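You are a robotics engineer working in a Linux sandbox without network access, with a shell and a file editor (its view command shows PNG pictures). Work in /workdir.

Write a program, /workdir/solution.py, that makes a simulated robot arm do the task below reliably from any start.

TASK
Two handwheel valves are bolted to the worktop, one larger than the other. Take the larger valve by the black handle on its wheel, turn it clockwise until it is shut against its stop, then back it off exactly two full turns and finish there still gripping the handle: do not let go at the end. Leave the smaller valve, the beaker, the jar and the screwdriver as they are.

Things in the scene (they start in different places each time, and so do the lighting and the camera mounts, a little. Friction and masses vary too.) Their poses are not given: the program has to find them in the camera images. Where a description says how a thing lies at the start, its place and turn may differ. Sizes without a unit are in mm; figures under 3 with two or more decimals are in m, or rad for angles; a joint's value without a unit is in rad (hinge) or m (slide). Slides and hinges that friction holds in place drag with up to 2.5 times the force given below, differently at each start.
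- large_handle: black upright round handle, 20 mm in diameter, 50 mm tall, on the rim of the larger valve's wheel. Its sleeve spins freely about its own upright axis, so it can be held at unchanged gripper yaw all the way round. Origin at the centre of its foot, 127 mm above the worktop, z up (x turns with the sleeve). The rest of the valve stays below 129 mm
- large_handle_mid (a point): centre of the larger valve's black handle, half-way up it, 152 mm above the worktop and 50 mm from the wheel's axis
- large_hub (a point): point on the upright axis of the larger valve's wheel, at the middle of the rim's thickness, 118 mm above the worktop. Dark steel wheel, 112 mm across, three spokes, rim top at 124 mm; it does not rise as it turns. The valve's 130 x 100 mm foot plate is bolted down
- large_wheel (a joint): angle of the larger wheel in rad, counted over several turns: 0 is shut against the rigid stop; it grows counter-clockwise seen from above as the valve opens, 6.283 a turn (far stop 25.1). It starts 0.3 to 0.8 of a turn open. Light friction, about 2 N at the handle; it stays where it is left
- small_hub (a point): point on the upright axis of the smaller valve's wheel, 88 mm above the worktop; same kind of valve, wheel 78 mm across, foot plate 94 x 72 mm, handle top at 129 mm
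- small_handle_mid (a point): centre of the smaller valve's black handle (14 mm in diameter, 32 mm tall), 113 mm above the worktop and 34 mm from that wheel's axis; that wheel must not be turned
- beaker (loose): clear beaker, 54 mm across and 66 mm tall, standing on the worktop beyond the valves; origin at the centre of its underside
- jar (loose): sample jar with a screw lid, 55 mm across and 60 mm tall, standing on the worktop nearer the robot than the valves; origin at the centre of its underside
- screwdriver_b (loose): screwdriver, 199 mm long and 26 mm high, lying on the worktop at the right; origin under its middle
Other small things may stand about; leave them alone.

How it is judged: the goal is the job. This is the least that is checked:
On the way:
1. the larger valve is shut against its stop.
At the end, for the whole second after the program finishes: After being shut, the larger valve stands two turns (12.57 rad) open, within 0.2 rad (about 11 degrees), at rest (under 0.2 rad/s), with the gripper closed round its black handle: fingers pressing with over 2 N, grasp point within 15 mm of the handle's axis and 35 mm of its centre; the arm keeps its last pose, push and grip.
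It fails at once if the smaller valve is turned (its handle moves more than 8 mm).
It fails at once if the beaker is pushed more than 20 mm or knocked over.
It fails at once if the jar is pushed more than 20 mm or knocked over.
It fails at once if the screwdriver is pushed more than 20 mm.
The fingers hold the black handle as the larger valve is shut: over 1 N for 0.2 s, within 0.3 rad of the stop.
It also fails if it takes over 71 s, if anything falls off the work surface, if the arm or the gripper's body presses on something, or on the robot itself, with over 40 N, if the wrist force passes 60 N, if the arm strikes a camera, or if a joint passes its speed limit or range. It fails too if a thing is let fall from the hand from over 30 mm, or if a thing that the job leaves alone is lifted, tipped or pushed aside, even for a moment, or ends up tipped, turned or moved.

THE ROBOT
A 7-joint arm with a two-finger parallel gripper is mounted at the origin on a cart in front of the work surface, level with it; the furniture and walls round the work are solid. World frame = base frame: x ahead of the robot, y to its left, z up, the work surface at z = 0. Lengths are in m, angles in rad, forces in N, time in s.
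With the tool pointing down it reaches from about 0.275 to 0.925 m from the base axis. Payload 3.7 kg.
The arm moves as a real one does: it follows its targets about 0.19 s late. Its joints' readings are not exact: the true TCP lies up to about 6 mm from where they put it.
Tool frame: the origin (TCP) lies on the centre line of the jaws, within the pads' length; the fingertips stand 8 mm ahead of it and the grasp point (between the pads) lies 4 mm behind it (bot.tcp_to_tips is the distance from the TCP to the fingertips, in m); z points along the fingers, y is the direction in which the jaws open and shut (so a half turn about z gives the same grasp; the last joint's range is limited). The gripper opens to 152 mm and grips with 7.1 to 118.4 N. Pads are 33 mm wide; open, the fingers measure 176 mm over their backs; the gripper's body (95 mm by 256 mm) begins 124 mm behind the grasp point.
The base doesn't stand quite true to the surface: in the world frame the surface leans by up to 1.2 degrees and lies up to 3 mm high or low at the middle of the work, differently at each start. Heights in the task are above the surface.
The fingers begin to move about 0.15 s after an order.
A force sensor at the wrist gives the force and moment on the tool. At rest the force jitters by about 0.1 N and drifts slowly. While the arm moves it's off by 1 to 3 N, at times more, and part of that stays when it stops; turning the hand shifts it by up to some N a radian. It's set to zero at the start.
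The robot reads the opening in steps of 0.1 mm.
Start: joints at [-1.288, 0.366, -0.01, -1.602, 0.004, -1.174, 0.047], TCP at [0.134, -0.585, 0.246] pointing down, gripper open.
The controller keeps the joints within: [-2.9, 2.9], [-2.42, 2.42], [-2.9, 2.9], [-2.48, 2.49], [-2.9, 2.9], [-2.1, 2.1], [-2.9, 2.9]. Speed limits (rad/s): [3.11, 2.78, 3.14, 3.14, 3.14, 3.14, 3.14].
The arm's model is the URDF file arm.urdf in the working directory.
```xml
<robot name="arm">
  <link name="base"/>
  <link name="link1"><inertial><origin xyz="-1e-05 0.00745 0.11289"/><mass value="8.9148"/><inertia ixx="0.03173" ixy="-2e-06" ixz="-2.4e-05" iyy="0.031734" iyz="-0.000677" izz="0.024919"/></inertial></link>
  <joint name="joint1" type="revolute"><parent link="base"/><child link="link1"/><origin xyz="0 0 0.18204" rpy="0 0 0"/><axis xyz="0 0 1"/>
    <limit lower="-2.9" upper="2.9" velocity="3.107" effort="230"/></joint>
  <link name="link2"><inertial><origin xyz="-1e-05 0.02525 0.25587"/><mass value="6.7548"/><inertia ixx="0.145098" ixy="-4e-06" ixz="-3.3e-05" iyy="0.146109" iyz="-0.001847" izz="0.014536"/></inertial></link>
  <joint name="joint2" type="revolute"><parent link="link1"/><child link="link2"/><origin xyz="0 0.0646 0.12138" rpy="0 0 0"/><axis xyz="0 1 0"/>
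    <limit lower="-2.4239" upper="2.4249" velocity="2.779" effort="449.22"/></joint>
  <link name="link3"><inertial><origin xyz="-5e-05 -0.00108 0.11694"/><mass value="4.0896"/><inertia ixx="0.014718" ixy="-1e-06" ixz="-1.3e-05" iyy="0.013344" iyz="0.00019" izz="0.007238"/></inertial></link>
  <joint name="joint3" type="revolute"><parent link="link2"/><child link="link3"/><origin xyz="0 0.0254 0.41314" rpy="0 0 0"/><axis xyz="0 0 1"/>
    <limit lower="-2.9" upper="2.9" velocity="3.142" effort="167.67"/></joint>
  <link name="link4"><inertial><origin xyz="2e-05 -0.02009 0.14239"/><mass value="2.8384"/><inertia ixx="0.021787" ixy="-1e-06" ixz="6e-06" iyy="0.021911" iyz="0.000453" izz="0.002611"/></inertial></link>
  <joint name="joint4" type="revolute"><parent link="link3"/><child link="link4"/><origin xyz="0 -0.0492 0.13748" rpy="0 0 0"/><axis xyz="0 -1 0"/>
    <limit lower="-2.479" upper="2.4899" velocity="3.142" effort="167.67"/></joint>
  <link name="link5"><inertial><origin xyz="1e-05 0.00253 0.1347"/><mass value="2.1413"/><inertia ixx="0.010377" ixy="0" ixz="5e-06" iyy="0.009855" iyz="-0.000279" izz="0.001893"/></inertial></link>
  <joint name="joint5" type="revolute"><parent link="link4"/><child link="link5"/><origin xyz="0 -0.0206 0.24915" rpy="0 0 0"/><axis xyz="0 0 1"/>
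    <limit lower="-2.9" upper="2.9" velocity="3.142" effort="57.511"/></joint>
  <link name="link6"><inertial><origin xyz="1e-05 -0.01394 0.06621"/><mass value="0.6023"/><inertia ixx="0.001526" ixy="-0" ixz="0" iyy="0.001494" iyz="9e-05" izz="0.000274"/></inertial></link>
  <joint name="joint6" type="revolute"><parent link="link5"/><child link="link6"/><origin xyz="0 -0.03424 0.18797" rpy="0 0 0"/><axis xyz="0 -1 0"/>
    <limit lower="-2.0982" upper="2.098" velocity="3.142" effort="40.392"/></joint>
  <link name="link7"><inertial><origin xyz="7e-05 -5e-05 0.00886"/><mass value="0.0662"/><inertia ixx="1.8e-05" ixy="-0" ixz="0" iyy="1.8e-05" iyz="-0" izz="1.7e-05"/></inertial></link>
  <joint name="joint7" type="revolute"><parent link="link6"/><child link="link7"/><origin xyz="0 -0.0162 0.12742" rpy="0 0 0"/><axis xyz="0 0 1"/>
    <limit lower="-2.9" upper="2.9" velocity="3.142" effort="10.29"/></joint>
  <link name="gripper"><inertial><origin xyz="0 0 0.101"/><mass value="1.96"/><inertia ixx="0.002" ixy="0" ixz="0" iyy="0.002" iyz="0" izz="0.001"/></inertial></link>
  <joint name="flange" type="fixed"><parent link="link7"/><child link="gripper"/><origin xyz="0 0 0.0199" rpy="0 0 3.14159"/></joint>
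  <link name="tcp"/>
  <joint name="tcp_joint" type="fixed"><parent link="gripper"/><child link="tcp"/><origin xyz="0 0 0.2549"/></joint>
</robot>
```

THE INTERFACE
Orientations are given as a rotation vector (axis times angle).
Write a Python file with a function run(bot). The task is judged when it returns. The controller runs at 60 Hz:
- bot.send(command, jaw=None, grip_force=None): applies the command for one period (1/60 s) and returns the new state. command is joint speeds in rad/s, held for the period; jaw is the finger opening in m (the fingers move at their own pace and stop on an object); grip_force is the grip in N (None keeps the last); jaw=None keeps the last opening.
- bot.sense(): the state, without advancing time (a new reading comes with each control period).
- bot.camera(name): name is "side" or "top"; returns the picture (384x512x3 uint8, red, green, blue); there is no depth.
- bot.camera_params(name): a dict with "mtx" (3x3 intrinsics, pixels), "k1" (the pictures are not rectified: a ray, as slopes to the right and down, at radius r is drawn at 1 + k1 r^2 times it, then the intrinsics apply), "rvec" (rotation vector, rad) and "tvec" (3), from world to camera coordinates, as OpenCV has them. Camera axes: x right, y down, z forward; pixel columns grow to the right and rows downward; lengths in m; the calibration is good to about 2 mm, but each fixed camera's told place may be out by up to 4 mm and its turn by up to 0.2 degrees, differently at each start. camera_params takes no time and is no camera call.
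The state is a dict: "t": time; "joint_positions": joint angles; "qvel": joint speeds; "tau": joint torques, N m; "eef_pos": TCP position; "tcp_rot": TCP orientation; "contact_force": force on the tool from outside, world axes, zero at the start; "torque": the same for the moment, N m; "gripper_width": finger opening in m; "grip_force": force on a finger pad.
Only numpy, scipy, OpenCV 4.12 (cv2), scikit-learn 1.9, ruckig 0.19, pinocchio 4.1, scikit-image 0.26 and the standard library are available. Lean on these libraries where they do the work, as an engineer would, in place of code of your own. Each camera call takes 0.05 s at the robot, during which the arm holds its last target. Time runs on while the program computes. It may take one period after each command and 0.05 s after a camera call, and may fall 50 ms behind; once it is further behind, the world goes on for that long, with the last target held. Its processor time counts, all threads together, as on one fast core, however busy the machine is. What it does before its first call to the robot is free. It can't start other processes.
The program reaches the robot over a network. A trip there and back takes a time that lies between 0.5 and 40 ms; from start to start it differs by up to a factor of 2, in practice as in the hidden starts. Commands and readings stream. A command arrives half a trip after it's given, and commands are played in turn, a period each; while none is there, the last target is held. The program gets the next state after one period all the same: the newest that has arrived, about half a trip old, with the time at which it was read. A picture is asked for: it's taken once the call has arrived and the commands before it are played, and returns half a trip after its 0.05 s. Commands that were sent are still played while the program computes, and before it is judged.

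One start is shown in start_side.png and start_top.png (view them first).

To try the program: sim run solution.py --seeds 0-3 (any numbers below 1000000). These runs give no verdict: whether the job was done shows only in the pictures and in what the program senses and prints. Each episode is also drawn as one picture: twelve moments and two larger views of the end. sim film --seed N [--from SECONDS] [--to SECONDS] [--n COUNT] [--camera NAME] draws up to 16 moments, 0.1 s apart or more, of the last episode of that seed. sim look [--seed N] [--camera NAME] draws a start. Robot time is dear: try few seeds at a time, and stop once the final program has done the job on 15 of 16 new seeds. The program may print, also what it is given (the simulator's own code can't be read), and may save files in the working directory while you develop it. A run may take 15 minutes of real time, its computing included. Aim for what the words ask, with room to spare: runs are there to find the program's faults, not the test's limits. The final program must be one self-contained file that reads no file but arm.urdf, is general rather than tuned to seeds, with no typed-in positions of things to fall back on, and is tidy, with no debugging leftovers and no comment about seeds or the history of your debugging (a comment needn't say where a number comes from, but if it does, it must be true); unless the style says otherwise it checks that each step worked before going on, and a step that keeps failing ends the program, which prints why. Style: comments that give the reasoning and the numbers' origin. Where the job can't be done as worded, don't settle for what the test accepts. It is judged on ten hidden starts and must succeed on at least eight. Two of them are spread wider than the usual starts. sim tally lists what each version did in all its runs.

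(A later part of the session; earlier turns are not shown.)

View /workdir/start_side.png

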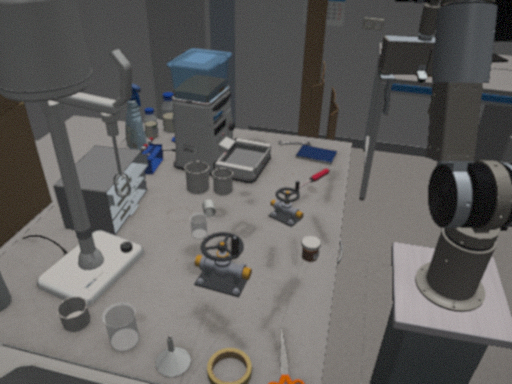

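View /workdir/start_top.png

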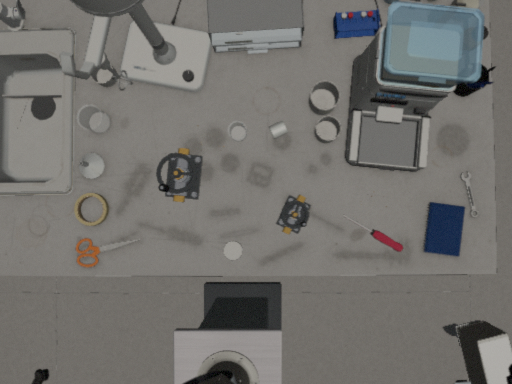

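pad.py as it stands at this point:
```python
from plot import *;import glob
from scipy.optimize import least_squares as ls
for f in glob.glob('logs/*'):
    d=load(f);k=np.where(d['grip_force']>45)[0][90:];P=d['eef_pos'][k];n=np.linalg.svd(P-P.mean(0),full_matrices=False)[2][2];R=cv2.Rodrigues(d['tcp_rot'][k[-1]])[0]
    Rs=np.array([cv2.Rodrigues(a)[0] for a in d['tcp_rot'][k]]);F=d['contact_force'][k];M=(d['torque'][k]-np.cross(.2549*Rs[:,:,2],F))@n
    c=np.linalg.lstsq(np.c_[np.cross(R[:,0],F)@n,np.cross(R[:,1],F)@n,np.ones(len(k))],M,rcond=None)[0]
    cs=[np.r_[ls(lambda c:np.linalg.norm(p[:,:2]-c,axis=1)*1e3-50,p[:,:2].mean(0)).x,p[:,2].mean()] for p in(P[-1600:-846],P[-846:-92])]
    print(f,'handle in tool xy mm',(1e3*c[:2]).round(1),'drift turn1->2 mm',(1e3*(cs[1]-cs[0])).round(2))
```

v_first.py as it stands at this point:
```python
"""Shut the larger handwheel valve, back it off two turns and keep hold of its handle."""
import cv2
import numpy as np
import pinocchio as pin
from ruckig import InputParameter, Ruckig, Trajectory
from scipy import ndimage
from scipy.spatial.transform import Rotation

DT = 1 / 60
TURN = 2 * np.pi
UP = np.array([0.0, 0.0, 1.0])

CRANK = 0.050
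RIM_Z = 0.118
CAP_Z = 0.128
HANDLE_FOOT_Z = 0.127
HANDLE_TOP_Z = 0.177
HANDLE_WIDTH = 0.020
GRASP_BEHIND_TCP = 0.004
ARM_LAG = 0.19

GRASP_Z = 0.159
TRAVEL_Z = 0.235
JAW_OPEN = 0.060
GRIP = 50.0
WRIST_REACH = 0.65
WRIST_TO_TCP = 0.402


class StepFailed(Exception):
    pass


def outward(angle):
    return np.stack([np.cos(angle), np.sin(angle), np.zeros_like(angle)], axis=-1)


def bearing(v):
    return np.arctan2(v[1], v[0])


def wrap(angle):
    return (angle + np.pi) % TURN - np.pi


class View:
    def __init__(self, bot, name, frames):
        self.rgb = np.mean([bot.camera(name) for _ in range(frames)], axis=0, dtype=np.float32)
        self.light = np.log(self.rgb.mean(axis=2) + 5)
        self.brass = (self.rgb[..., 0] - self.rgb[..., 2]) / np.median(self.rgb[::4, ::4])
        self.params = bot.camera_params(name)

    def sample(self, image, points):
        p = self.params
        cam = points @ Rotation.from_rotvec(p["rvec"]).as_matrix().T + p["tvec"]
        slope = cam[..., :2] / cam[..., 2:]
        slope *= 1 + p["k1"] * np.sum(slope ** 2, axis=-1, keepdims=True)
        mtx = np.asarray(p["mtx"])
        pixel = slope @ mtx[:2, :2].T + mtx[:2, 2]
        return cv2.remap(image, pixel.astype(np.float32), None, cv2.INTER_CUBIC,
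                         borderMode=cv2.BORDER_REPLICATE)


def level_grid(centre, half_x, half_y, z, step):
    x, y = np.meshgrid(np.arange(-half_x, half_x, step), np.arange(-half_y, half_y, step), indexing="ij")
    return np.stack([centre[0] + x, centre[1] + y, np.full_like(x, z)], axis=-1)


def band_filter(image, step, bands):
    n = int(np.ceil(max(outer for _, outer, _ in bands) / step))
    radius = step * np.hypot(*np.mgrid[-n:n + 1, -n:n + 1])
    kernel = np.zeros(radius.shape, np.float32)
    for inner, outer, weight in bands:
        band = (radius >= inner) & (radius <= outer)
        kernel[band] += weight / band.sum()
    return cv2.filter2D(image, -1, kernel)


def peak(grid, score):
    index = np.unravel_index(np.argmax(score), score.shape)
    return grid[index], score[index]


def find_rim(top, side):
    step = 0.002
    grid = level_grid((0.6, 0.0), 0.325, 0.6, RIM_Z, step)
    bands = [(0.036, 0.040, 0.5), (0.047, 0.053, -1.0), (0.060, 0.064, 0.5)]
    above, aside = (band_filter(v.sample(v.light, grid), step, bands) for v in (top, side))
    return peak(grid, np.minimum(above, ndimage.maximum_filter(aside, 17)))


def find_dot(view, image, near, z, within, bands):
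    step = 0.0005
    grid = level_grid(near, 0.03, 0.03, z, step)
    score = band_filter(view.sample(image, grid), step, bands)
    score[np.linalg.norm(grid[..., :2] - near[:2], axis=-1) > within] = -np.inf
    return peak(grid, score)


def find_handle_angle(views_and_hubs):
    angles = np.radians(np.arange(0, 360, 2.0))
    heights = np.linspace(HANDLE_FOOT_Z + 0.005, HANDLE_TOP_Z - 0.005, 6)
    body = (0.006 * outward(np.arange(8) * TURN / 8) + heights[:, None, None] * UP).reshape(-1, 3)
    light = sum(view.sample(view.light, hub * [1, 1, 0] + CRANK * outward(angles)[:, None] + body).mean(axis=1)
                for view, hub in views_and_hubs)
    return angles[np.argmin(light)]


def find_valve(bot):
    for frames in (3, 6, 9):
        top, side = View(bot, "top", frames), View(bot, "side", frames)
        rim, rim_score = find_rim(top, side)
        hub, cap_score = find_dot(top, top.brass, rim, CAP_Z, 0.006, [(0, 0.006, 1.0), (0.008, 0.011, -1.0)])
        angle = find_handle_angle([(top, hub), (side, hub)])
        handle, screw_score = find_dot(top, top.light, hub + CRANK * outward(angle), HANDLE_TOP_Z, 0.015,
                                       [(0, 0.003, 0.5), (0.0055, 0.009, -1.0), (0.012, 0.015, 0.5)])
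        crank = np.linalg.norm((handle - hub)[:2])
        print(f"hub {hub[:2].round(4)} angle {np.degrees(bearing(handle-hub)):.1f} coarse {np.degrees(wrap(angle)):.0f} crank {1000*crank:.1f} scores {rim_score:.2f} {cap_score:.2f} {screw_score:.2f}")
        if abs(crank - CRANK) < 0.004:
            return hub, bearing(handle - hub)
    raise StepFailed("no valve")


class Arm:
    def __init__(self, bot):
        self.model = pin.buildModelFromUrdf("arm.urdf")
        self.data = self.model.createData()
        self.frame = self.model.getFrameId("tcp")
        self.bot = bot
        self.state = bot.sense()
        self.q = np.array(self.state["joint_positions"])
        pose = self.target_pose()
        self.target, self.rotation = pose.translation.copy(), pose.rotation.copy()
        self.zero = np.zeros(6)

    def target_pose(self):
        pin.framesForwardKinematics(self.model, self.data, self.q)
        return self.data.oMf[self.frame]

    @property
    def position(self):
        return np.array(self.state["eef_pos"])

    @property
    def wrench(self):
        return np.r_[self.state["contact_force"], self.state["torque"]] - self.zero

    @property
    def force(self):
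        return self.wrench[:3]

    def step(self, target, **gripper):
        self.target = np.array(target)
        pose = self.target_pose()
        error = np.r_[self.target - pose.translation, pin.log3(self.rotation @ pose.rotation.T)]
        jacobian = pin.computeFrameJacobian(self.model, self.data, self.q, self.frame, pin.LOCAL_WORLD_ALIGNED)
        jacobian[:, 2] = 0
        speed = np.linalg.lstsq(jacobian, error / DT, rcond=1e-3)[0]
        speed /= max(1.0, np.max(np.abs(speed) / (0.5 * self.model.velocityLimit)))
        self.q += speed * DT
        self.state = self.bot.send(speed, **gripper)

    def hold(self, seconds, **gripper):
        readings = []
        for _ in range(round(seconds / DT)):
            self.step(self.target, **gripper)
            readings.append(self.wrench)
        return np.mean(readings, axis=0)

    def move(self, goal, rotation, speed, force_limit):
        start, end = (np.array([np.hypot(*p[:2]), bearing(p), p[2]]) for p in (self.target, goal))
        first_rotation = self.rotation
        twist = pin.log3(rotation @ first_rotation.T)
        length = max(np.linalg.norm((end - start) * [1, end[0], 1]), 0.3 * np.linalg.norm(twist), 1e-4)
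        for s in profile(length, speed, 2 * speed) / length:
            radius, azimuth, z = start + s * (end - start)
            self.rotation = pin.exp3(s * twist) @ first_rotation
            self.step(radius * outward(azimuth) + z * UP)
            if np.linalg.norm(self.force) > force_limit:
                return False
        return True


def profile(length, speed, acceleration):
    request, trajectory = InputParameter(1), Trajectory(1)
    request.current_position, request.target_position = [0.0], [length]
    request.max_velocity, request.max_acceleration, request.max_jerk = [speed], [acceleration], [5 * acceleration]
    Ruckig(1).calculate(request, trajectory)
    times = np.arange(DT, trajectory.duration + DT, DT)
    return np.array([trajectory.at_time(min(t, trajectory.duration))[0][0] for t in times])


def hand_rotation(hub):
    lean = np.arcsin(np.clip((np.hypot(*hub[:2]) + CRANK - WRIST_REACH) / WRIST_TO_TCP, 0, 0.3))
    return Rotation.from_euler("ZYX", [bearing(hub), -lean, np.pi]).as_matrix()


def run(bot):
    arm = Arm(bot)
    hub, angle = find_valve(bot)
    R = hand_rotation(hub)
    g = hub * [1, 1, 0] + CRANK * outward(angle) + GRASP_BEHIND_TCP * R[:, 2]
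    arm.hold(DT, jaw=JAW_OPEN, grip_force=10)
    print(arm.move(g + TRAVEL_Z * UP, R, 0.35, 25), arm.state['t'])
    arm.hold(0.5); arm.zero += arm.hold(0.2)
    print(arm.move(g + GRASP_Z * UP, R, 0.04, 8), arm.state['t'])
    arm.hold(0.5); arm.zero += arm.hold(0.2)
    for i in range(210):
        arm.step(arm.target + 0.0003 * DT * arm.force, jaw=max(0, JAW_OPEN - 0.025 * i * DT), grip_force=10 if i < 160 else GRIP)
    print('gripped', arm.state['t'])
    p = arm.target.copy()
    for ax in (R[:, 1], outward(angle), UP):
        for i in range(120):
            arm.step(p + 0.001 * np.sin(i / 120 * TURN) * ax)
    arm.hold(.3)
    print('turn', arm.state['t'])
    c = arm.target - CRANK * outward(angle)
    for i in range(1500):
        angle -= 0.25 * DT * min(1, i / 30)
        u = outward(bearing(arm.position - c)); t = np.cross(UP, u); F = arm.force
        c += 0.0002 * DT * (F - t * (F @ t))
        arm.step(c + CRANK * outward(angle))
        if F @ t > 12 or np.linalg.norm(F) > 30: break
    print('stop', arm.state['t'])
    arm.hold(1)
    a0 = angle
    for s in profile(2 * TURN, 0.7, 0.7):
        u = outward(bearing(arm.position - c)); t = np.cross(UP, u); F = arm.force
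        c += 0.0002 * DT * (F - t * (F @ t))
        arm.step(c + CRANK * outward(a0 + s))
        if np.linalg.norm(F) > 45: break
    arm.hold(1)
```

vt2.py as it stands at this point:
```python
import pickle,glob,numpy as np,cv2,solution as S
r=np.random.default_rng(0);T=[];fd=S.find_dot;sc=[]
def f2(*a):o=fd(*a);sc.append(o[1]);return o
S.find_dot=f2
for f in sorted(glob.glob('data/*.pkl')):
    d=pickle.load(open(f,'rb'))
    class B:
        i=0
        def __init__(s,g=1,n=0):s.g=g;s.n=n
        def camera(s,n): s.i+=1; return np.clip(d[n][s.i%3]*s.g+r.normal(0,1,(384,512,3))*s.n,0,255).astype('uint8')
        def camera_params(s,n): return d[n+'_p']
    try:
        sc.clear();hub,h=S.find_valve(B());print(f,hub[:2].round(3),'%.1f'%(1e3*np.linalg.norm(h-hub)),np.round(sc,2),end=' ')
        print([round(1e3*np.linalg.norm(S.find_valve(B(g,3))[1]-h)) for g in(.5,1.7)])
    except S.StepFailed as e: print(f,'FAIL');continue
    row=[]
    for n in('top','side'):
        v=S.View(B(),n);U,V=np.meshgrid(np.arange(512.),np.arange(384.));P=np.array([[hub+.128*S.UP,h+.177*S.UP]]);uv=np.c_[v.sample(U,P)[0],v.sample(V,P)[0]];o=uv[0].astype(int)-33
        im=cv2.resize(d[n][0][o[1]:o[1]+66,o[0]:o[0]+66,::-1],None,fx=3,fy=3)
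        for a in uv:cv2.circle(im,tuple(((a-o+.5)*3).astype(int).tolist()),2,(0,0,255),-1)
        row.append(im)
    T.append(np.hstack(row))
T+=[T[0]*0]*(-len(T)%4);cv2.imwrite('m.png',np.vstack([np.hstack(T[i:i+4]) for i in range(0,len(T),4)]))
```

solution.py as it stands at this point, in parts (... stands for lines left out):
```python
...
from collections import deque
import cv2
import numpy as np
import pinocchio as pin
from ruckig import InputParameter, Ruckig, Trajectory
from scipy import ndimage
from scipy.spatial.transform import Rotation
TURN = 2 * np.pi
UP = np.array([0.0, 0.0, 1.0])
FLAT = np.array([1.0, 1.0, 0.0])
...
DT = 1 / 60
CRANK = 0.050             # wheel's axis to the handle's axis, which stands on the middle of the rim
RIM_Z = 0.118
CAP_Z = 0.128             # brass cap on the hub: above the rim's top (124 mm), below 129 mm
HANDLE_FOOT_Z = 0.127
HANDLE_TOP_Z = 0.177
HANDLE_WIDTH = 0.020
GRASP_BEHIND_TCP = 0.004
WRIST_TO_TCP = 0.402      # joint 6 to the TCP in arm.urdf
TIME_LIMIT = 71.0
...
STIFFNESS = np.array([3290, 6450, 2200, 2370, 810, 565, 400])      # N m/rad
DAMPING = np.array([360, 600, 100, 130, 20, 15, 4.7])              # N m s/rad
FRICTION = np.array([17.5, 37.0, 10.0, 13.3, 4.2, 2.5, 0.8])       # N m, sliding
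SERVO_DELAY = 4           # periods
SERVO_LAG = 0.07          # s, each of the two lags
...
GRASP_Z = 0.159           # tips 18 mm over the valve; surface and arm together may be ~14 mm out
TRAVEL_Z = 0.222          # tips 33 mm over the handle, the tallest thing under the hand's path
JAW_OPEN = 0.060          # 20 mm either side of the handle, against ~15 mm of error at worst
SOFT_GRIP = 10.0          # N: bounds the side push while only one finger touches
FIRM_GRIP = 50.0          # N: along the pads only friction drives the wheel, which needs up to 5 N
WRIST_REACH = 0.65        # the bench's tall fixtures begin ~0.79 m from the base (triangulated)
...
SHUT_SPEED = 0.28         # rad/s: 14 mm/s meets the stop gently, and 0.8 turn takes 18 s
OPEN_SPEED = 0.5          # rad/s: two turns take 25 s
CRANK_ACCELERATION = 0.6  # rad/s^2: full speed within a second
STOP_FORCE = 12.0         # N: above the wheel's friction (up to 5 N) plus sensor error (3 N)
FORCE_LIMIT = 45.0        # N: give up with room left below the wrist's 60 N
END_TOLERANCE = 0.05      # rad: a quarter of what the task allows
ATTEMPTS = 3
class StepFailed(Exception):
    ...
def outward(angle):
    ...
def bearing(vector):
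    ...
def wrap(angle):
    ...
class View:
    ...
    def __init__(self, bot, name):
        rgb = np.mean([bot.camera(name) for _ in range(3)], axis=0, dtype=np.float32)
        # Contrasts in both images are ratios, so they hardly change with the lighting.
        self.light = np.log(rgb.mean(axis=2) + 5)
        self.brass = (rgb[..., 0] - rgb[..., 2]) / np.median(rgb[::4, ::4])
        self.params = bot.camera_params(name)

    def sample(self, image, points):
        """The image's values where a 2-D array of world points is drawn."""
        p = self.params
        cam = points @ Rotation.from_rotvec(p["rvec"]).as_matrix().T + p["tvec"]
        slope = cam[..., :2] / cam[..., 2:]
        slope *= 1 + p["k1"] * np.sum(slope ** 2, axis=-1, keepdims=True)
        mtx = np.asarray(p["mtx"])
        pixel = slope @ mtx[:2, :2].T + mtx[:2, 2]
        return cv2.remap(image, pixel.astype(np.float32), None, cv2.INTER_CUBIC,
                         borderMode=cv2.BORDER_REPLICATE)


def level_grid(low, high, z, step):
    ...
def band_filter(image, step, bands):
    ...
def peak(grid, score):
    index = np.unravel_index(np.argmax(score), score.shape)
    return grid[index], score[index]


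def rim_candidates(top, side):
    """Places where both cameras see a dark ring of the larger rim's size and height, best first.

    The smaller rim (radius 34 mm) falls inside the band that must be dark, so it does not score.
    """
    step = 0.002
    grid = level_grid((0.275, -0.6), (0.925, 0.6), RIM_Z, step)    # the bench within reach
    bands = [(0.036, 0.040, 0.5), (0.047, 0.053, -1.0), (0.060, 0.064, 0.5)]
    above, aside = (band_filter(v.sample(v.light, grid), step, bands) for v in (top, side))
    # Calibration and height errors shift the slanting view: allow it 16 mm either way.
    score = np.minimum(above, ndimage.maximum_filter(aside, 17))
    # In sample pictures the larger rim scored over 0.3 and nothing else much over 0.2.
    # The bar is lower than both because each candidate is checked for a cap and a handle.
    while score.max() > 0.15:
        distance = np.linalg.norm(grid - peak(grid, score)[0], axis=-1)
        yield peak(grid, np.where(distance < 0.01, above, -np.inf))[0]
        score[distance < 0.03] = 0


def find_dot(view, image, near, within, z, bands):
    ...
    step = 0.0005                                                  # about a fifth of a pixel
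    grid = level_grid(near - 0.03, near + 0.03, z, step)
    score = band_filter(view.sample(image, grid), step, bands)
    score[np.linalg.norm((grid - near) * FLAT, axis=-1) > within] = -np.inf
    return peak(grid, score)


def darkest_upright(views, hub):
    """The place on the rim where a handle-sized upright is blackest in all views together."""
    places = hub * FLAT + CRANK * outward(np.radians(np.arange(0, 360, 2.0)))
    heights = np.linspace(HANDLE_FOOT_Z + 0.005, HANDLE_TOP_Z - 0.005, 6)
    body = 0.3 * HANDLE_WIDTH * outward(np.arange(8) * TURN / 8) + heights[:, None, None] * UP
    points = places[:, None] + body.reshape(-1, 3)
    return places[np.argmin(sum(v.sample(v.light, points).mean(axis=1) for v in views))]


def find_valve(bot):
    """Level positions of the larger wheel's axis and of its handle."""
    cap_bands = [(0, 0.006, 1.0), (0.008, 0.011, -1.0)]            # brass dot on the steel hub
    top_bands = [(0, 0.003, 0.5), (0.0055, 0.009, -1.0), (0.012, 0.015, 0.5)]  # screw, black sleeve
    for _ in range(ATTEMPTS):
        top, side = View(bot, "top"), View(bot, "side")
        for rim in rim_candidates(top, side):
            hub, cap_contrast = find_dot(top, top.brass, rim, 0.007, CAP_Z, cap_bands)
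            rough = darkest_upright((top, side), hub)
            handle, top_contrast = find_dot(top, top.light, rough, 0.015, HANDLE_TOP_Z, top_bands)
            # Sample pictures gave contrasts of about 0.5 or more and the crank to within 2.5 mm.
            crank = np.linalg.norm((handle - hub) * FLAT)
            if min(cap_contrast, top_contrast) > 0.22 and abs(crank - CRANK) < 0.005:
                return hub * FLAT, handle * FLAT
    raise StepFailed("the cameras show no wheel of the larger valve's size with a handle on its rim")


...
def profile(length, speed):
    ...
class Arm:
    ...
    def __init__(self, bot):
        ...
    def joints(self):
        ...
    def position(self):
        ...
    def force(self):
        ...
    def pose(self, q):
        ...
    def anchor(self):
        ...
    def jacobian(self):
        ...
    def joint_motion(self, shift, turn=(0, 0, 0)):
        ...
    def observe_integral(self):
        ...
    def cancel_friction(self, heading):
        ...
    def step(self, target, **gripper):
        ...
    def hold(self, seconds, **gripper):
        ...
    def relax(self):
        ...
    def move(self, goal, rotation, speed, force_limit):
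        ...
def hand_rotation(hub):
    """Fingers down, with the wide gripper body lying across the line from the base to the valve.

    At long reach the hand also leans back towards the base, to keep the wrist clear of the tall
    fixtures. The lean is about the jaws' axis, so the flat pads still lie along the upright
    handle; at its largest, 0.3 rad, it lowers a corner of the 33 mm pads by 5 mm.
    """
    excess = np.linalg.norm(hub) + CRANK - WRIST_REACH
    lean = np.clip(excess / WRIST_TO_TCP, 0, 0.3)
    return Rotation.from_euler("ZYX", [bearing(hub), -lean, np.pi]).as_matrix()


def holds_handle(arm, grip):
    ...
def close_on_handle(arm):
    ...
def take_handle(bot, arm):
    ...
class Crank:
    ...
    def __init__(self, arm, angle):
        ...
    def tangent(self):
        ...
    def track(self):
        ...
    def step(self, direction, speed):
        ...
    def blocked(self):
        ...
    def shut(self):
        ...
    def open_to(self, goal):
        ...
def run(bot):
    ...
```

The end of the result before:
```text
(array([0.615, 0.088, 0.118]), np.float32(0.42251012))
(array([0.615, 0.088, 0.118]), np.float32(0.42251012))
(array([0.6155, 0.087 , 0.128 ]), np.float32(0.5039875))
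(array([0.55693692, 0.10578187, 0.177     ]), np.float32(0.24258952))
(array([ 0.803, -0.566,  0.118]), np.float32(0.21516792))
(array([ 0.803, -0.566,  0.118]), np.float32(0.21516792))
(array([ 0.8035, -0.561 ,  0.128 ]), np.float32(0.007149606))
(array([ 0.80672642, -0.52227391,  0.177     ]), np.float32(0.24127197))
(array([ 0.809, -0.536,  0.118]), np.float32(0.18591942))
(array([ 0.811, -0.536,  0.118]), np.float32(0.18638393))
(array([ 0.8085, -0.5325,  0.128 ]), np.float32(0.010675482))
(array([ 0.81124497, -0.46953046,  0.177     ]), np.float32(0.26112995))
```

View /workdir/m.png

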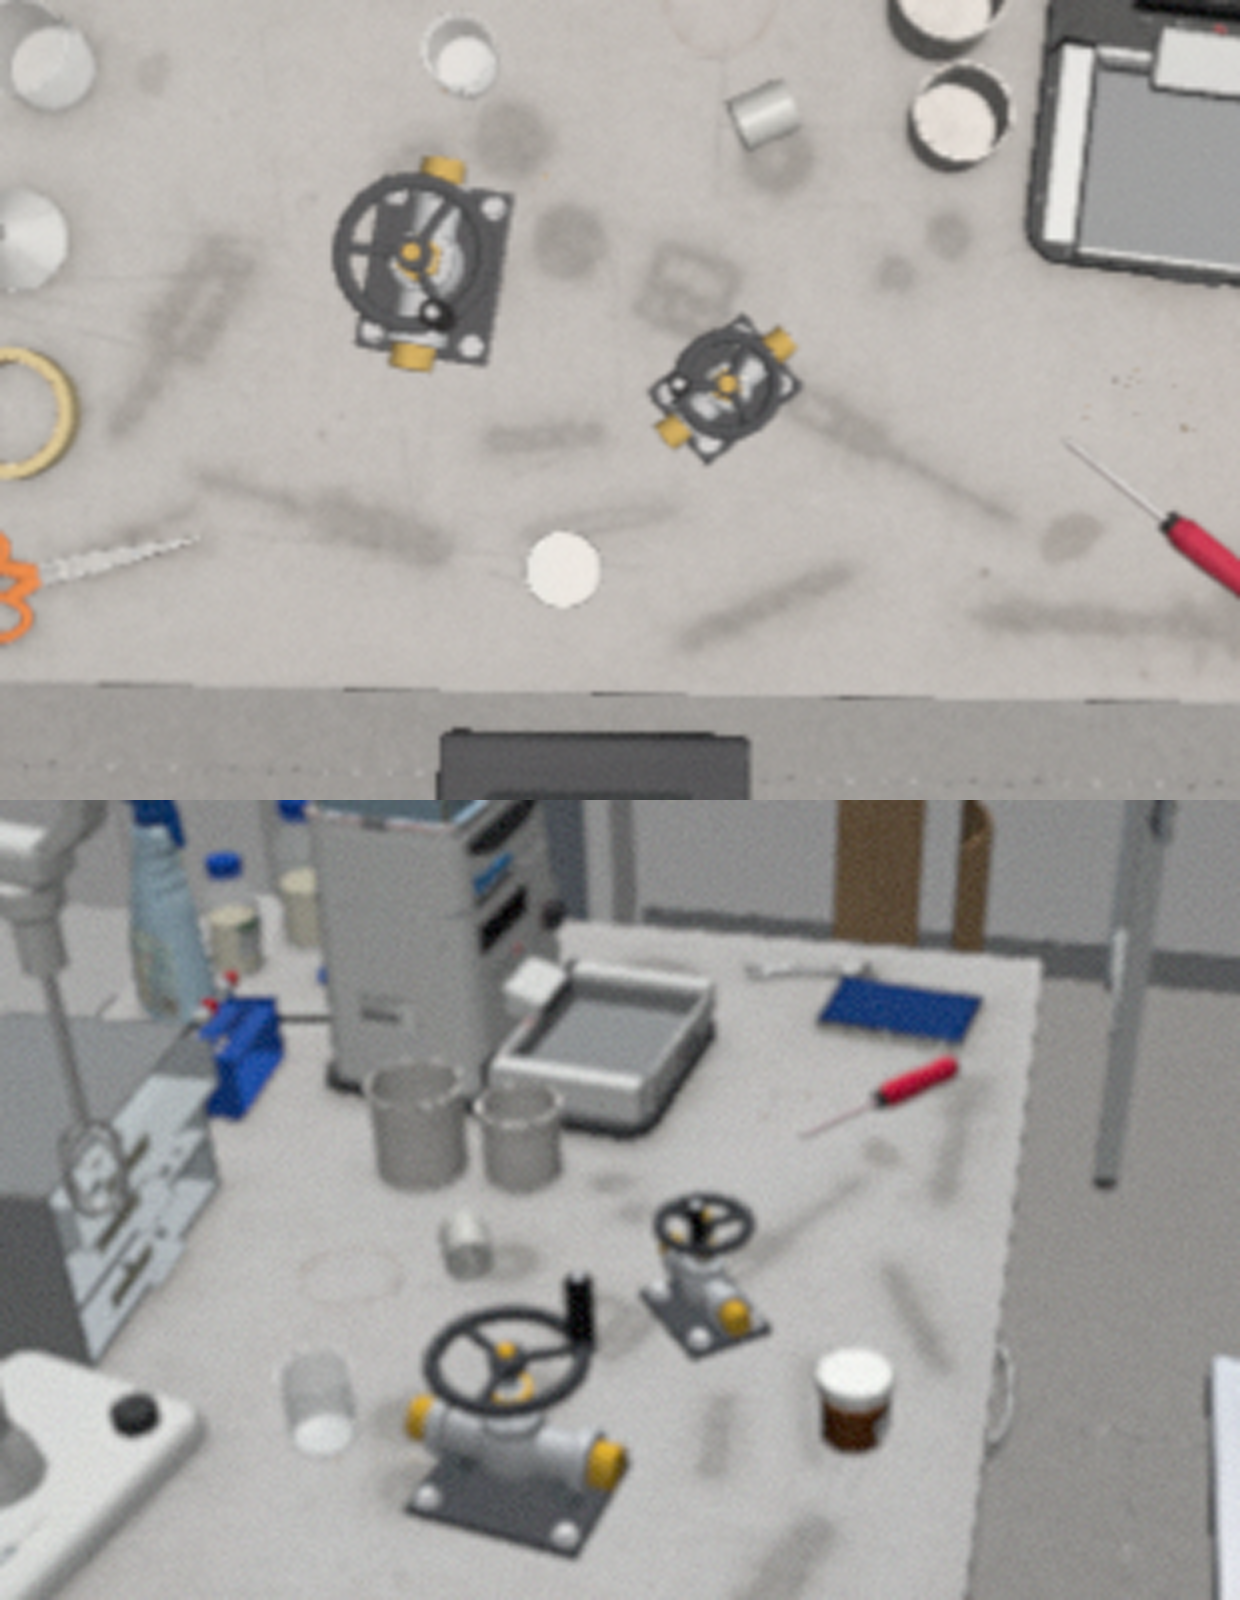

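```bash
cd /workdir; python3 - <<'E'
s=open('solution.py').read()
def rep(a,b):
    global s
    assert s.count(a)==1,a
    s=s.replace(a,b)
rep('''        self.params = bot.camera_params(name)
''','''        self.params = bot.camera_params(name)
        self.rotation = Rotation.from_rotvec(self.params["rvec"]).as_matrix()
        self.origin = -self.rotation.T @ self.params["tvec"]
''')
rep('''points @ Rotation.from_rotvec(p["rvec"]).as_matrix().T''','points @ self.rotation.T')
rep('''    The smaller rim (radius 34 mm) falls inside the band that must be dark, so it does not score.
''','''    Each comes as a pair: the ring's centre according to the top and to the side camera.
    The smaller rim (radius 34 mm) is too small for the band that must be dark, so it scores low.
''')
rep('''        yield peak(grid, np.where(distance < 0.01, above, -np.inf))[0]
''','''        from_top = peak(grid, np.where(distance < 0.01, above, -np.inf))[0]
        from_side = peak(grid, np.where(distance < 0.03, aside, -np.inf))[0]
        yield from_top, from_side
''')
rep("allow it 16 mm either way","allow it 20 mm either way");rep("(aside, 17)","(aside, 21)")
a=s.index('def darkest_upright');b=s.index('def find_valve')
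s=s[:a]+'''def darkest_upright(sightings):
    """The angle on the rim at which a handle-sized upright is blackest in all views together.

    Each sighting is a view with its own centre of the rim, which cancels its calibration error.
    """
    angles = np.radians(np.arange(0, 360, 2.0))
    heights = np.linspace(HANDLE_FOOT_Z + 0.005, HANDLE_TOP_Z - 0.005, 6)
    body = 0.3 * HANDLE_WIDTH * outward(np.arange(8) * TURN / 8) + heights[:, None, None] * UP
    points = CRANK * outward(angles)[:, None] + body.reshape(-1, 3)
    light = sum(view.sample(view.light, centre * FLAT + points).mean(axis=1) for view, centre in sightings)
    return angles[np.argmin(light)]


def triangulate(sightings):
    """The point nearest to the sight lines and the known height: each is good to a few mm."""
    normal, right = np.outer(UP, UP), RIM_Z * UP
    for view, point in sightings:
        ray = point - view.origin
        across = np.eye(3) - np.outer(ray, ray) / (ray @ ray)
        normal, right = normal + across, right + across @ point
    return np.linalg.solve(normal, right)


'''+s[b:]
rep('"""Level positions of the larger wheel\'s axis and of its handle."""','"""The points of the worktop under the larger wheel\'s axis and under its handle."""')
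rep('''for rim in rim_candidates(top, side):
''','''for rim, rim_aside in rim_candidates(top, side):
''')
rep('''            rough = darkest_upright((top, side), hub)
''','''            sightings = [(top, hub * FLAT + RIM_Z * UP), (side, rim_aside)]
            rough = hub + CRANK * outward(darkest_upright(sightings))
''')
rep('''            crank = np.linalg.norm((handle - hub) * FLAT)
            if min(cap_contrast, top_contrast) > 0.22 and abs(crank - CRANK) < 0.005:
                return hub * FLAT, handle * FLAT
''','''            crank = (handle - hub) * FLAT
            if min(cap_contrast, top_contrast) > 0.27 and abs(np.linalg.norm(crank) - CRANK) < 0.005:
                foot = triangulate(sightings) - RIM_Z * UP
                return foot, foot + crank
''')
rep("np.linalg.norm(hub) + CRANK","np.hypot(*hub[:2]) + CRANK")
open('solution.py','w').write(s)
t=open('vt2.py').read().replace("sc.append(o[1]);","sc.append(o[1]);sc.append(1e3*np.linalg.norm((o[0]-a[2])[:2]));").replace("S.find_dot=f2","S.find_dot=f2;tr=S.triangulate;np.set_printoptions(suppress=True)\ndef t2(a):o=tr(a);sc.extend(1e3*(o-a[0][1]));sc.extend(1e3*(a[1][1]-a[0][1])[:2]);return o\nS.triangulate=t2")
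open('vt2.py','w').write(t)
E
python3 vt2.py; cat solution.py wrap.txt > dev.py; sim run dev.py --seeds 11; python3 pad.py | grep 107920886
```

```text
data/102946173.pkl [0.478 0.166] 48.9 [0.55 0.5  0.56 3.91 3.19 0.29 0.28 6.5  0.  ] [1, 1]
data/103727213.pkl [0.53  0.102] 48.4 [ 0.58  1.8   0.92  1.58  1.11  3.06 -3.22  0.5  13.  ] [1, 0]
data/105247989.pkl [ 0.5   -0.091] 48.5 [ 0.51  0.5   0.63  4.47  0.96  0.8  -0.87  1.5   4.  ] [0, 0]
data/107252586.pkl [ 0.47  -0.147] 49.1 [ 0.53  3.04  0.86  2.5   0.27 -0.81  1.28  1.   -5.5 ] [0, 0]
data/110013490.pkl [0.668 0.123] 50.3 [ 0.54  1.12  0.6   1.8  -0.38 -1.53  1.65  1.   -6.5 ] [0, 0]
data/110531411.pkl [ 0.598 -0.19 ] 51.8 [ 0.54  0.5   0.81  2.55 -1.21 -0.19 -0.09 -2.5   0.  ] [0, 0]
data/110984839.pkl [0.526 0.116] 51.3 [ 0.54  2.55  0.73  2.5  -1.64 -1.57  1.31 -2.5  -5.5 ] [1, 0]
data/111845301.pkl [0.62  0.089] 50.9 [ 0.5   1.12  0.68  1.    4.36  2.43 -1.44  7.5   7.  ] [0, 1]
data/112728305.pkl [ 0.542 -0.041] 49.7 [ 0.59  0.71  0.76  0.5  -0.12  1.58 -2.08 -1.5   8.5 ] [0, 0]
data/112838192.pkl [ 0.554 -0.295] 49.0 [ 0.46  1.5   0.53  1.5  -0.04  1.17 -2.17 -1.5  10.  ] [0, 0]
data/115255585.pkl [ 0.484 -0.105] 49.5 [ 0.56  4.03  1.02  1.58  2.92  0.25  0.37  6.   -0.5 ] [0, 0]
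data/115452123.pkl [ 0.466 -0.159] 50.3 [ 0.57  1.12  0.79  3.16 -1.79 -1.    1.13 -3.   -5.5 ] [0, 0]
data/128338440.pkl [0.591 0.159] 49.1 [ 0.53  1.12  0.51  1.8  -3.31 -0.36 -0.44 -7.    0.5 ] [0, 0]
data/129312292.pkl [0.482 0.195] 50.7 [ 0.53  2.24  0.51  0.71  0.6  -2.    1.94  2.   -7.  ] [0, 0]
data/133156926.pkl [0.437 0.163] 48.2 [ 0.53  2.92  0.56  2.    1.92  1.94 -1.53  3.5   6.5 ] [0, 0]
data/135064447.pkl [ 0.666 -0.02 ] 51.3 [ 0.58  2.24  0.83  1.41 -3.21 -1.19  0.55 -6.   -3.  ] [0, 0]
data/141357305.pkl [0.64  0.173] 49.8 [ 0.6   2.24  0.88  1.12 -1.85  0.69 -1.24 -5.    4.  ] [0, 1]
data/87602834.pkl [ 0.488 -0.233] 48.5 [ 0.55  2.92  1.09  1.5   0.08  1.15 -1.89 -0.5   8.5 ] [0, 0]
data/88840879.pkl [ 0.55  -0.214] 49.7 [ 0.57  0.5   0.77  3.16  1.06 -0.15  0.53  2.5  -2.  ] [0, 0]
data/90844498.pkl [0.614 0.028] 51.8 [ 0.58  1.58  0.84  2.69 -0.03 -0.51  0.62  0.5  -2.5 ] [0, 1]
data/91472516.pkl [0.498 0.067] 48.9 [ 0.48  1.12  0.65  1.12  0.69 -0.16  0.3   1.5  -1.  ] [0, 0]
data/92037611.pkl [ 0.442 -0.16 ] 48.4 [ 0.51  1.8   0.85  3.04  0.42 -0.37  0.62  1.   -2.5 ] [0, 0]
data/95975581.pkl [0.582 0.101] 50.6 [ 0.54  1.8   0.63  0.71 -1.58 -0.62  0.25 -3.   -1.5 ] [0, 0]
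data/96733111.pkl [0.52  0.079] 50.6 [ 0.47  2.12  0.5   0.71  0.11  1.58 -1.67 -0.5   6.5 ] [0, 0]
data/s0.pkl [0.596 0.173] 52.5 [ 0.62  1.58  0.85  2.92 -3.01 -0.36 -0.45 -6.5   0.5 ] [1, 0]
data/s1.pkl [ 0.472 -0.245] 48.3 [ 0.56  2.    1.01  1.8   0.71 -0.93  1.81  2.   -8.  ] [0, 0]
data/s10.pkl [0.604 0.093] 51.1 [ 0.57  2.5   0.55  1.12 -0.34  0.89 -1.07 -1.5   4.  ] [0, 0]
data/s11.pkl [0.582 0.25 ] 50.1 [ 0.57  2.69  0.99  3.04  5.93  3.26 -1.42 11.    7.5 ] [0, 0]
data/s2.pkl [0.572 0.047] 49.3 [ 0.61  1.8   1.    1.41  1.8   1.88 -1.66  2.5   7.  ] [0, 0]
data/s3.pkl [ 0.57  -0.283] 52.2 [ 0.58  3.    0.71  3.   -0.7   0.24 -0.7  -2.    3.  ] [0, 0]
data/s4.pkl [0.685 0.128] 49.2 [ 0.57  1.5   0.77  2.83  0.9  -0.31  0.62  2.5  -2.  ] [0, 1]
data/s5.pkl [ 0.6   -0.083] 50.2 [ 0.56  0.5   0.72  1.12  0.12  0.74 -0.96 -0.5   4.  ] [1, 0]
data/s6.pkl [0.53  0.164] 49.3 [ 0.49  1.58  0.65  1.12  0.56 -0.65  0.73  1.5  -2.5 ] [0, 0]
data/s7.pkl [ 0.623 -0.093] 51.5 [ 0.59  1.    0.79  1.58  0.91  0.86 -0.89  1.    4.  ] [0, 0]
data/s8.pkl [0.552 0.14 ] 50.2 [ 0.55  2.24  0.77  2.24 -0.48 -0.06 -0.04 -1.    0.  ] [1, 0]
data/s9.pkl [ 0.574 -0.013] 50.3 [ 0.53  1.41  0.9   1.8  -1.68  1.54 -2.35 -5.    9.  ] [0, 0]
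seed 11: ran (56.1 s, 0.15 s of it while the program computed)
  peaks (forces smoothed over 0.04 s; joint_speed as a share of its limit): {'wrist_N': 20.28, 'joint_speed': 0.22}
  printed:
    larger wheel at [0.582 0.25 ], its handle at [0.533 0.261]
    shut after 0.62 turn, pressing on the stop with 16 N
    done: 1.999 turns open, handle held with 50 N
    logs/107920886.pkl
seed 11 drawn, picture: /workdir/pics/film_46_11.png
1 run
logs/107920886.pkl handle in tool xy mm [ 1.2 -0.3] drift turn1->2 mm [-0.  0. -0.]
```

```bash
cd /workdir; sim run solution.py --seeds 100-107
```

```text
seed 100: ran (50.98 s, 0.07 s of it while the program computed)
  peaks (forces smoothed over 0.04 s; joint_speed as a share of its limit): {'wrist_N': 18.01, 'joint_speed': 0.23}
  printed:
    larger wheel at [0.542 0.077], its handle at [0.535 0.126]
    shut after 0.40 turn, pressing on the stop with 17 N
    done: 1.999 turns open, handle held with 50 N
seed 101: ran (50.26 s, 0.07 s of it while the program computed)
  peaks (forces smoothed over 0.04 s; joint_speed as a share of its limit): {'wrist_N': 17.46, 'joint_speed': 0.27}
  printed:
    larger wheel at [ 0.514 -0.004], its handle at [ 0.464 -0.008]
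    shut after 0.41 turn, pressing on the stop with 16 N
    done: 1.999 turns open, handle held with 50 N
seed 102: ran (50.77 s, 0.07 s of it while the program computed)
  peaks (forces smoothed over 0.04 s; joint_speed as a share of its limit): {'wrist_N': 17.77, 'joint_speed': 0.28}
  printed:
    larger wheel at [0.465 0.065], its handle at [0.445 0.11 ]
    shut after 0.43 turn, pressing on the stop with 15 N
    done: 1.999 turns open, handle held with 50 N
seed 103: ran (51.44 s, 0.07 s of it while the program computed)
  peaks (forces smoothed over 0.04 s; joint_speed as a share of its limit): {'wrist_N': 28.09, 'joint_speed': 0.25}
  printed:
    larger wheel at [ 0.464 -0.306], its handle at [ 0.415 -0.306]
    shut after 0.51 turn, pressing on the stop with 16 N
    done: 1.999 turns open, handle held with 50 N
seed 104: ran (57.71 s, 0.08 s of it while the program computed)
  peaks (forces smoothed over 0.04 s; joint_speed as a share of its limit): {'wrist_N': 22.78, 'joint_speed': 0.23}
  printed:
    larger wheel at [0.556 0.229], its handle at [0.531 0.183]
    shut after 0.71 turn, pressing on the stop with 14 N
    done: 1.999 turns open, handle held with 50 N
seed 105: ran (51.69 s, 0.07 s of it while the program computed)
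  peaks (forces smoothed over 0.04 s; joint_speed as a share of its limit): {'wrist_N': 17.25, 'joint_speed': 0.25}
  printed:
    larger wheel at [0.524 0.183], its handle at [0.477 0.193]
    shut after 0.45 turn, pressing on the stop with 14 N
    done: 1.999 turns open, handle held with 50 N
seed 106: ran (48.75 s, 0.06 s of it while the program computed)
  peaks (forces smoothed over 0.04 s; joint_speed as a share of its limit): {'wrist_N': 17.94, 'joint_speed': 0.24}
  printed:
    larger wheel at [ 0.559 -0.108], its handle at [ 0.543 -0.062]
    shut after 0.33 turn, pressing on the stop with 16 N
    done: 1.999 turns open, handle held with 50 N
seed 107: ran (57.44 s, 0.07 s of it while the program computed)
  peaks (forces smoothed over 0.04 s; joint_speed as a share of its limit): {'wrist_N': 18.45, 'joint_speed': 0.25}
  printed:
    larger wheel at [0.502 0.176], its handle at [0.495 0.125]
    shut after 0.71 turn, pressing on the stop with 17 N
    done: 1.999 turns open, handle held with 50 N
seed 100 drawn, picture: /workdir/pics/film_54_100.png
seed 101 drawn, picture: /workdir/pics/film_54_101.png
seed 102 drawn, picture: /workdir/pics/film_54_102.png
seed 103 drawn, picture: /workdir/pics/film_54_103.png
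seed 104 drawn, picture: /workdir/pics/film_54_104.png
seed 105 drawn, picture: /workdir/pics/film_54_105.png
seed 106 drawn, picture: /workdir/pics/film_54_106.png
seed 107 drawn, picture: /workdir/pics/film_54_107.png
8 run
```

```bash
cd /workdir; sim run solution.py --seeds 108-115 | grep -v drawn; sim tally; python3 -c "
import cv2,glob,numpy as np
T=[]
for s in range(100,116):
    i=cv2.imread(glob.glob(f'pics/film_*_{s}.png')[0]);a=cv2.resize(i[:225,:300],(600,450),interpolation=cv2.INTER_CUBIC);b=i[675:,600:]
    t=np.hstack([a[130:400,150:450],b[130:400,150:450]]);cv2.putText(t,str(s),(4,18),0,.6,(0,255,255),2);T.append(t)
T+=[T[0]*0]*2
cv2.imwrite('m.png',np.vstack([np.hstack(T[i:i+3]) for i in range(0,18,3)]))"
```

View /workdir/m.png

```text
seed 108: ran (55.53 s, 0.08 s of it while the program computed)
  peaks (forces smoothed over 0.04 s; joint_speed as a share of its limit): {'wrist_N': 16.58, 'joint_speed': 0.24}
  printed:
    larger wheel at [0.576 0.121], its handle at [0.533 0.089]
    shut after 0.61 turn, pressing on the stop with 16 N
    done: 1.999 turns open, handle held with 50 N
seed 109: ran (59.13 s, 0.08 s of it while the program computed)
  peaks (forces smoothed over 0.04 s; joint_speed as a share of its limit): {'wrist_N': 17.34, 'joint_speed': 0.21}
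  printed:
    larger wheel at [ 0.594 -0.123], its handle at [ 0.592 -0.171]
    shut after 0.79 turn, pressing on the stop with 16 N
    done: 1.999 turns open, handle held with 50 N
seed 110: ran (53.09 s, 0.09 s of it while the program computed)
  peaks (forces smoothed over 0.04 s; joint_speed as a share of its limit): {'wrist_N': 14.09, 'joint_speed': 0.25}
  printed:
    larger wheel at [ 0.565 -0.017], its handle at [ 0.516 -0.029]
    shut after 0.53 turn, pressing on the stop with 14 N
    done: 1.999 turns open, handle held with 50 N
seed 111: ran (50.89 s, 0.07 s of it while the program computed)
  peaks (forces smoothed over 0.04 s; joint_speed as a share of its limit): {'wrist_N': 16.68, 'joint_speed': 0.23}
  printed:
    larger wheel at [0.608 0.047], its handle at [0.56  0.062]
    shut after 0.40 turn, pressing on the stop with 15 N
    done: 1.999 turns open, handle held with 50 N
seed 112: ran (56.65 s, 0.08 s of it while the program computed)
  peaks (forces smoothed over 0.04 s; joint_speed as a share of its limit): {'wrist_N': 18.87, 'joint_speed': 0.26}
  printed:
    larger wheel at [0.506 0.191], its handle at [0.458 0.177]
    shut after 0.67 turn, pressing on the stop with 16 N
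    done: 1.999 turns open, handle held with 50 N
seed 113: ran (56.79 s, 0.07 s of it while the program computed)
  peaks (forces smoothed over 0.04 s; joint_speed as a share of its limit): {'wrist_N': 16.69, 'joint_speed': 0.22}
  printed:
    larger wheel at [0.624 0.18 ], its handle at [0.593 0.139]
    shut after 0.66 turn, pressing on the stop with 17 N
    done: 1.999 turns open, handle held with 50 N
seed 114: ran (48.63 s, 0.07 s of it while the program computed)
  peaks (forces smoothed over 0.04 s; joint_speed as a share of its limit): {'wrist_N': 16.81, 'joint_speed': 0.27}
  printed:
    larger wheel at [ 0.429 -0.249], its handle at [ 0.389 -0.219]
    shut after 0.35 turn, pressing on the stop with 15 N
    done: 1.999 turns open, handle held with 50 N
seed 115: ran (51.98 s, 0.06 s of it while the program computed)
  peaks (forces smoothed over 0.04 s; joint_speed as a share of its limit): {'wrist_N': 22.01, 'joint_speed': 0.22}
  printed:
    larger wheel at [ 0.523 -0.311], its handle at [ 0.488 -0.343]
    shut after 0.51 turn, pressing on the stop with 16 N
    done: 1.999 turns open, handle held with 50 N
8 run
version 1, grab.py: 36 runs, on seeds 0-11,20-43; peak wrist force 0 N, highest fall 0 mm, largest shift of a thing to be left alone 1 mm
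version 2, dev.py: 2 runs, on seeds 3-4; peak wrist force 43 N, highest fall 0 mm, largest shift of a thing to be left alone 0 mm
version 3, dev.py: 2 runs, on seeds 3-4; peak wrist force 38 N, highest fall 0 mm, largest shift of a thing to be left alone 0 mm
version 4, dev.py: 3 runs, on seeds 0-2; peak wrist force 19 N, highest fall 0 mm, largest shift of a thing to be left alone 0 mm
version 5, spoil.py: 1 runs, on seeds 11; peak wrist force 60 N, highest fall 0 mm, largest shift of a thing to be left alone 0 mm
version 6, spoil.py: 1 runs, on seeds 11; peak wrist force 24 N, highest fall 0 mm, largest shift of a thing to be left alone 0 mm
version 7, dev.py: 1 runs, on seeds 11; peak wrist force 20 N, highest fall 0 mm, largest shift of a thing to be left alone 0 mm
version 8, solution.py as it stands: 16 runs, on seeds 100-115; peak wrist force 28 N, highest fall 0 mm, largest shift of a thing to be left alone 0 mm
```

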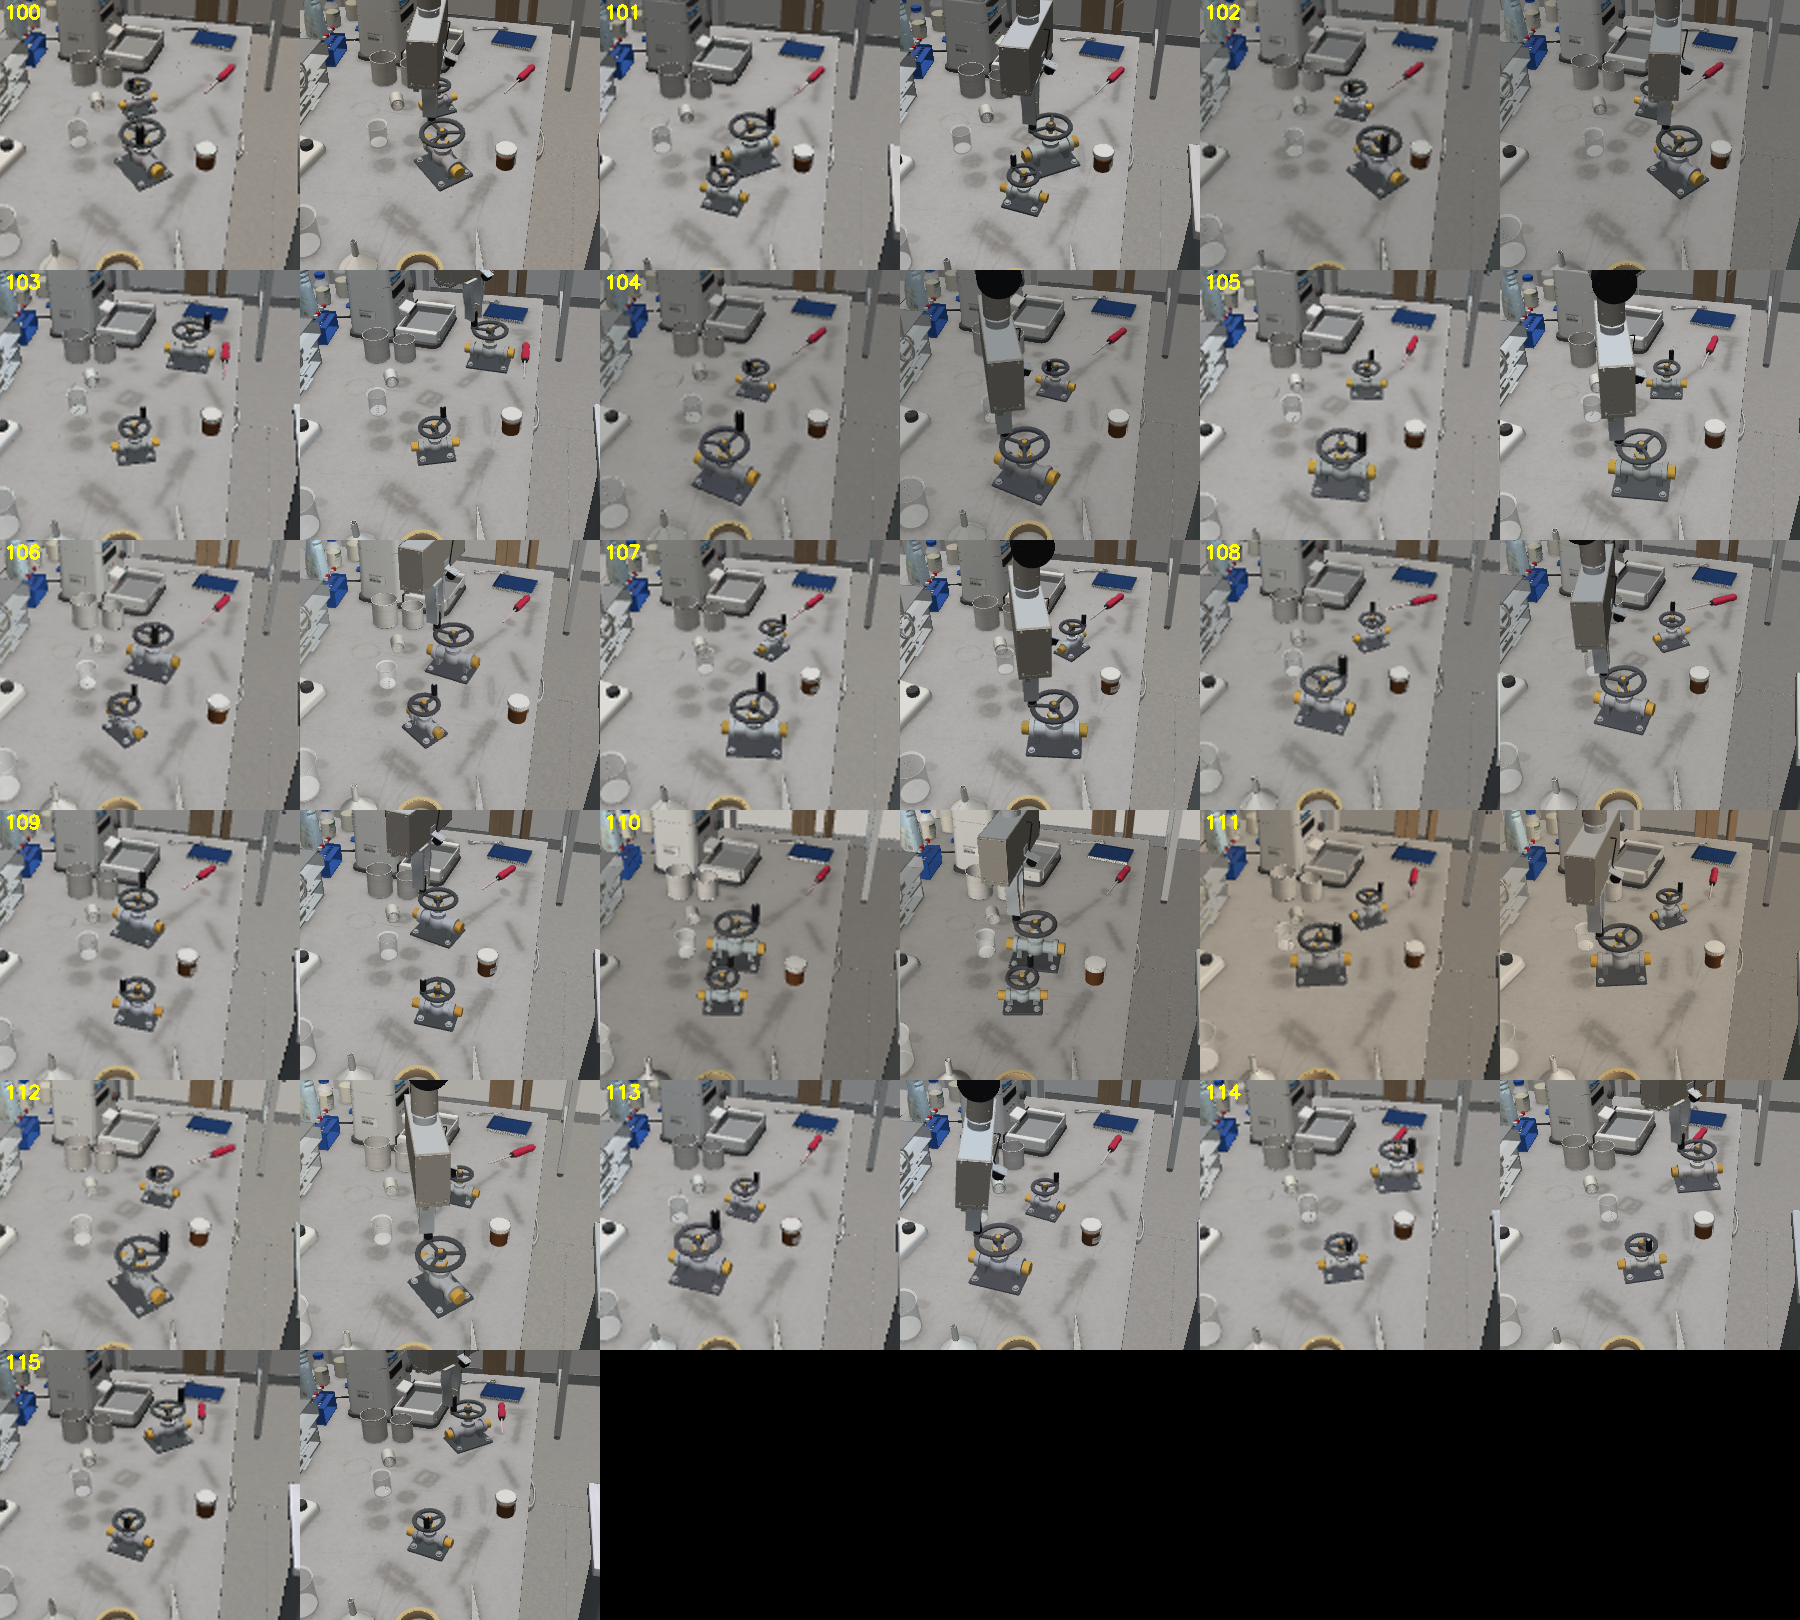

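```bash
cd /workdir; mkdir -p dev; for f in *.py; do [ $f = solution.py ] || mv $f dev/; done; mv wrap.txt data logs m.png s.png t.png dev/; rm -rf __pycache__; ls; grep -niE "seed|pickle|open\(" solution.py; sim tally | tail -1
```

```text
arm.urdf
dev
pics
solution.py
start_side.png
start_top.png
version 8, solution.py as it stands: 16 runs, on seeds 100-115; peak wrist force 28 N, highest fall 0 mm, largest shift of a thing to be left alone 0 mm
```

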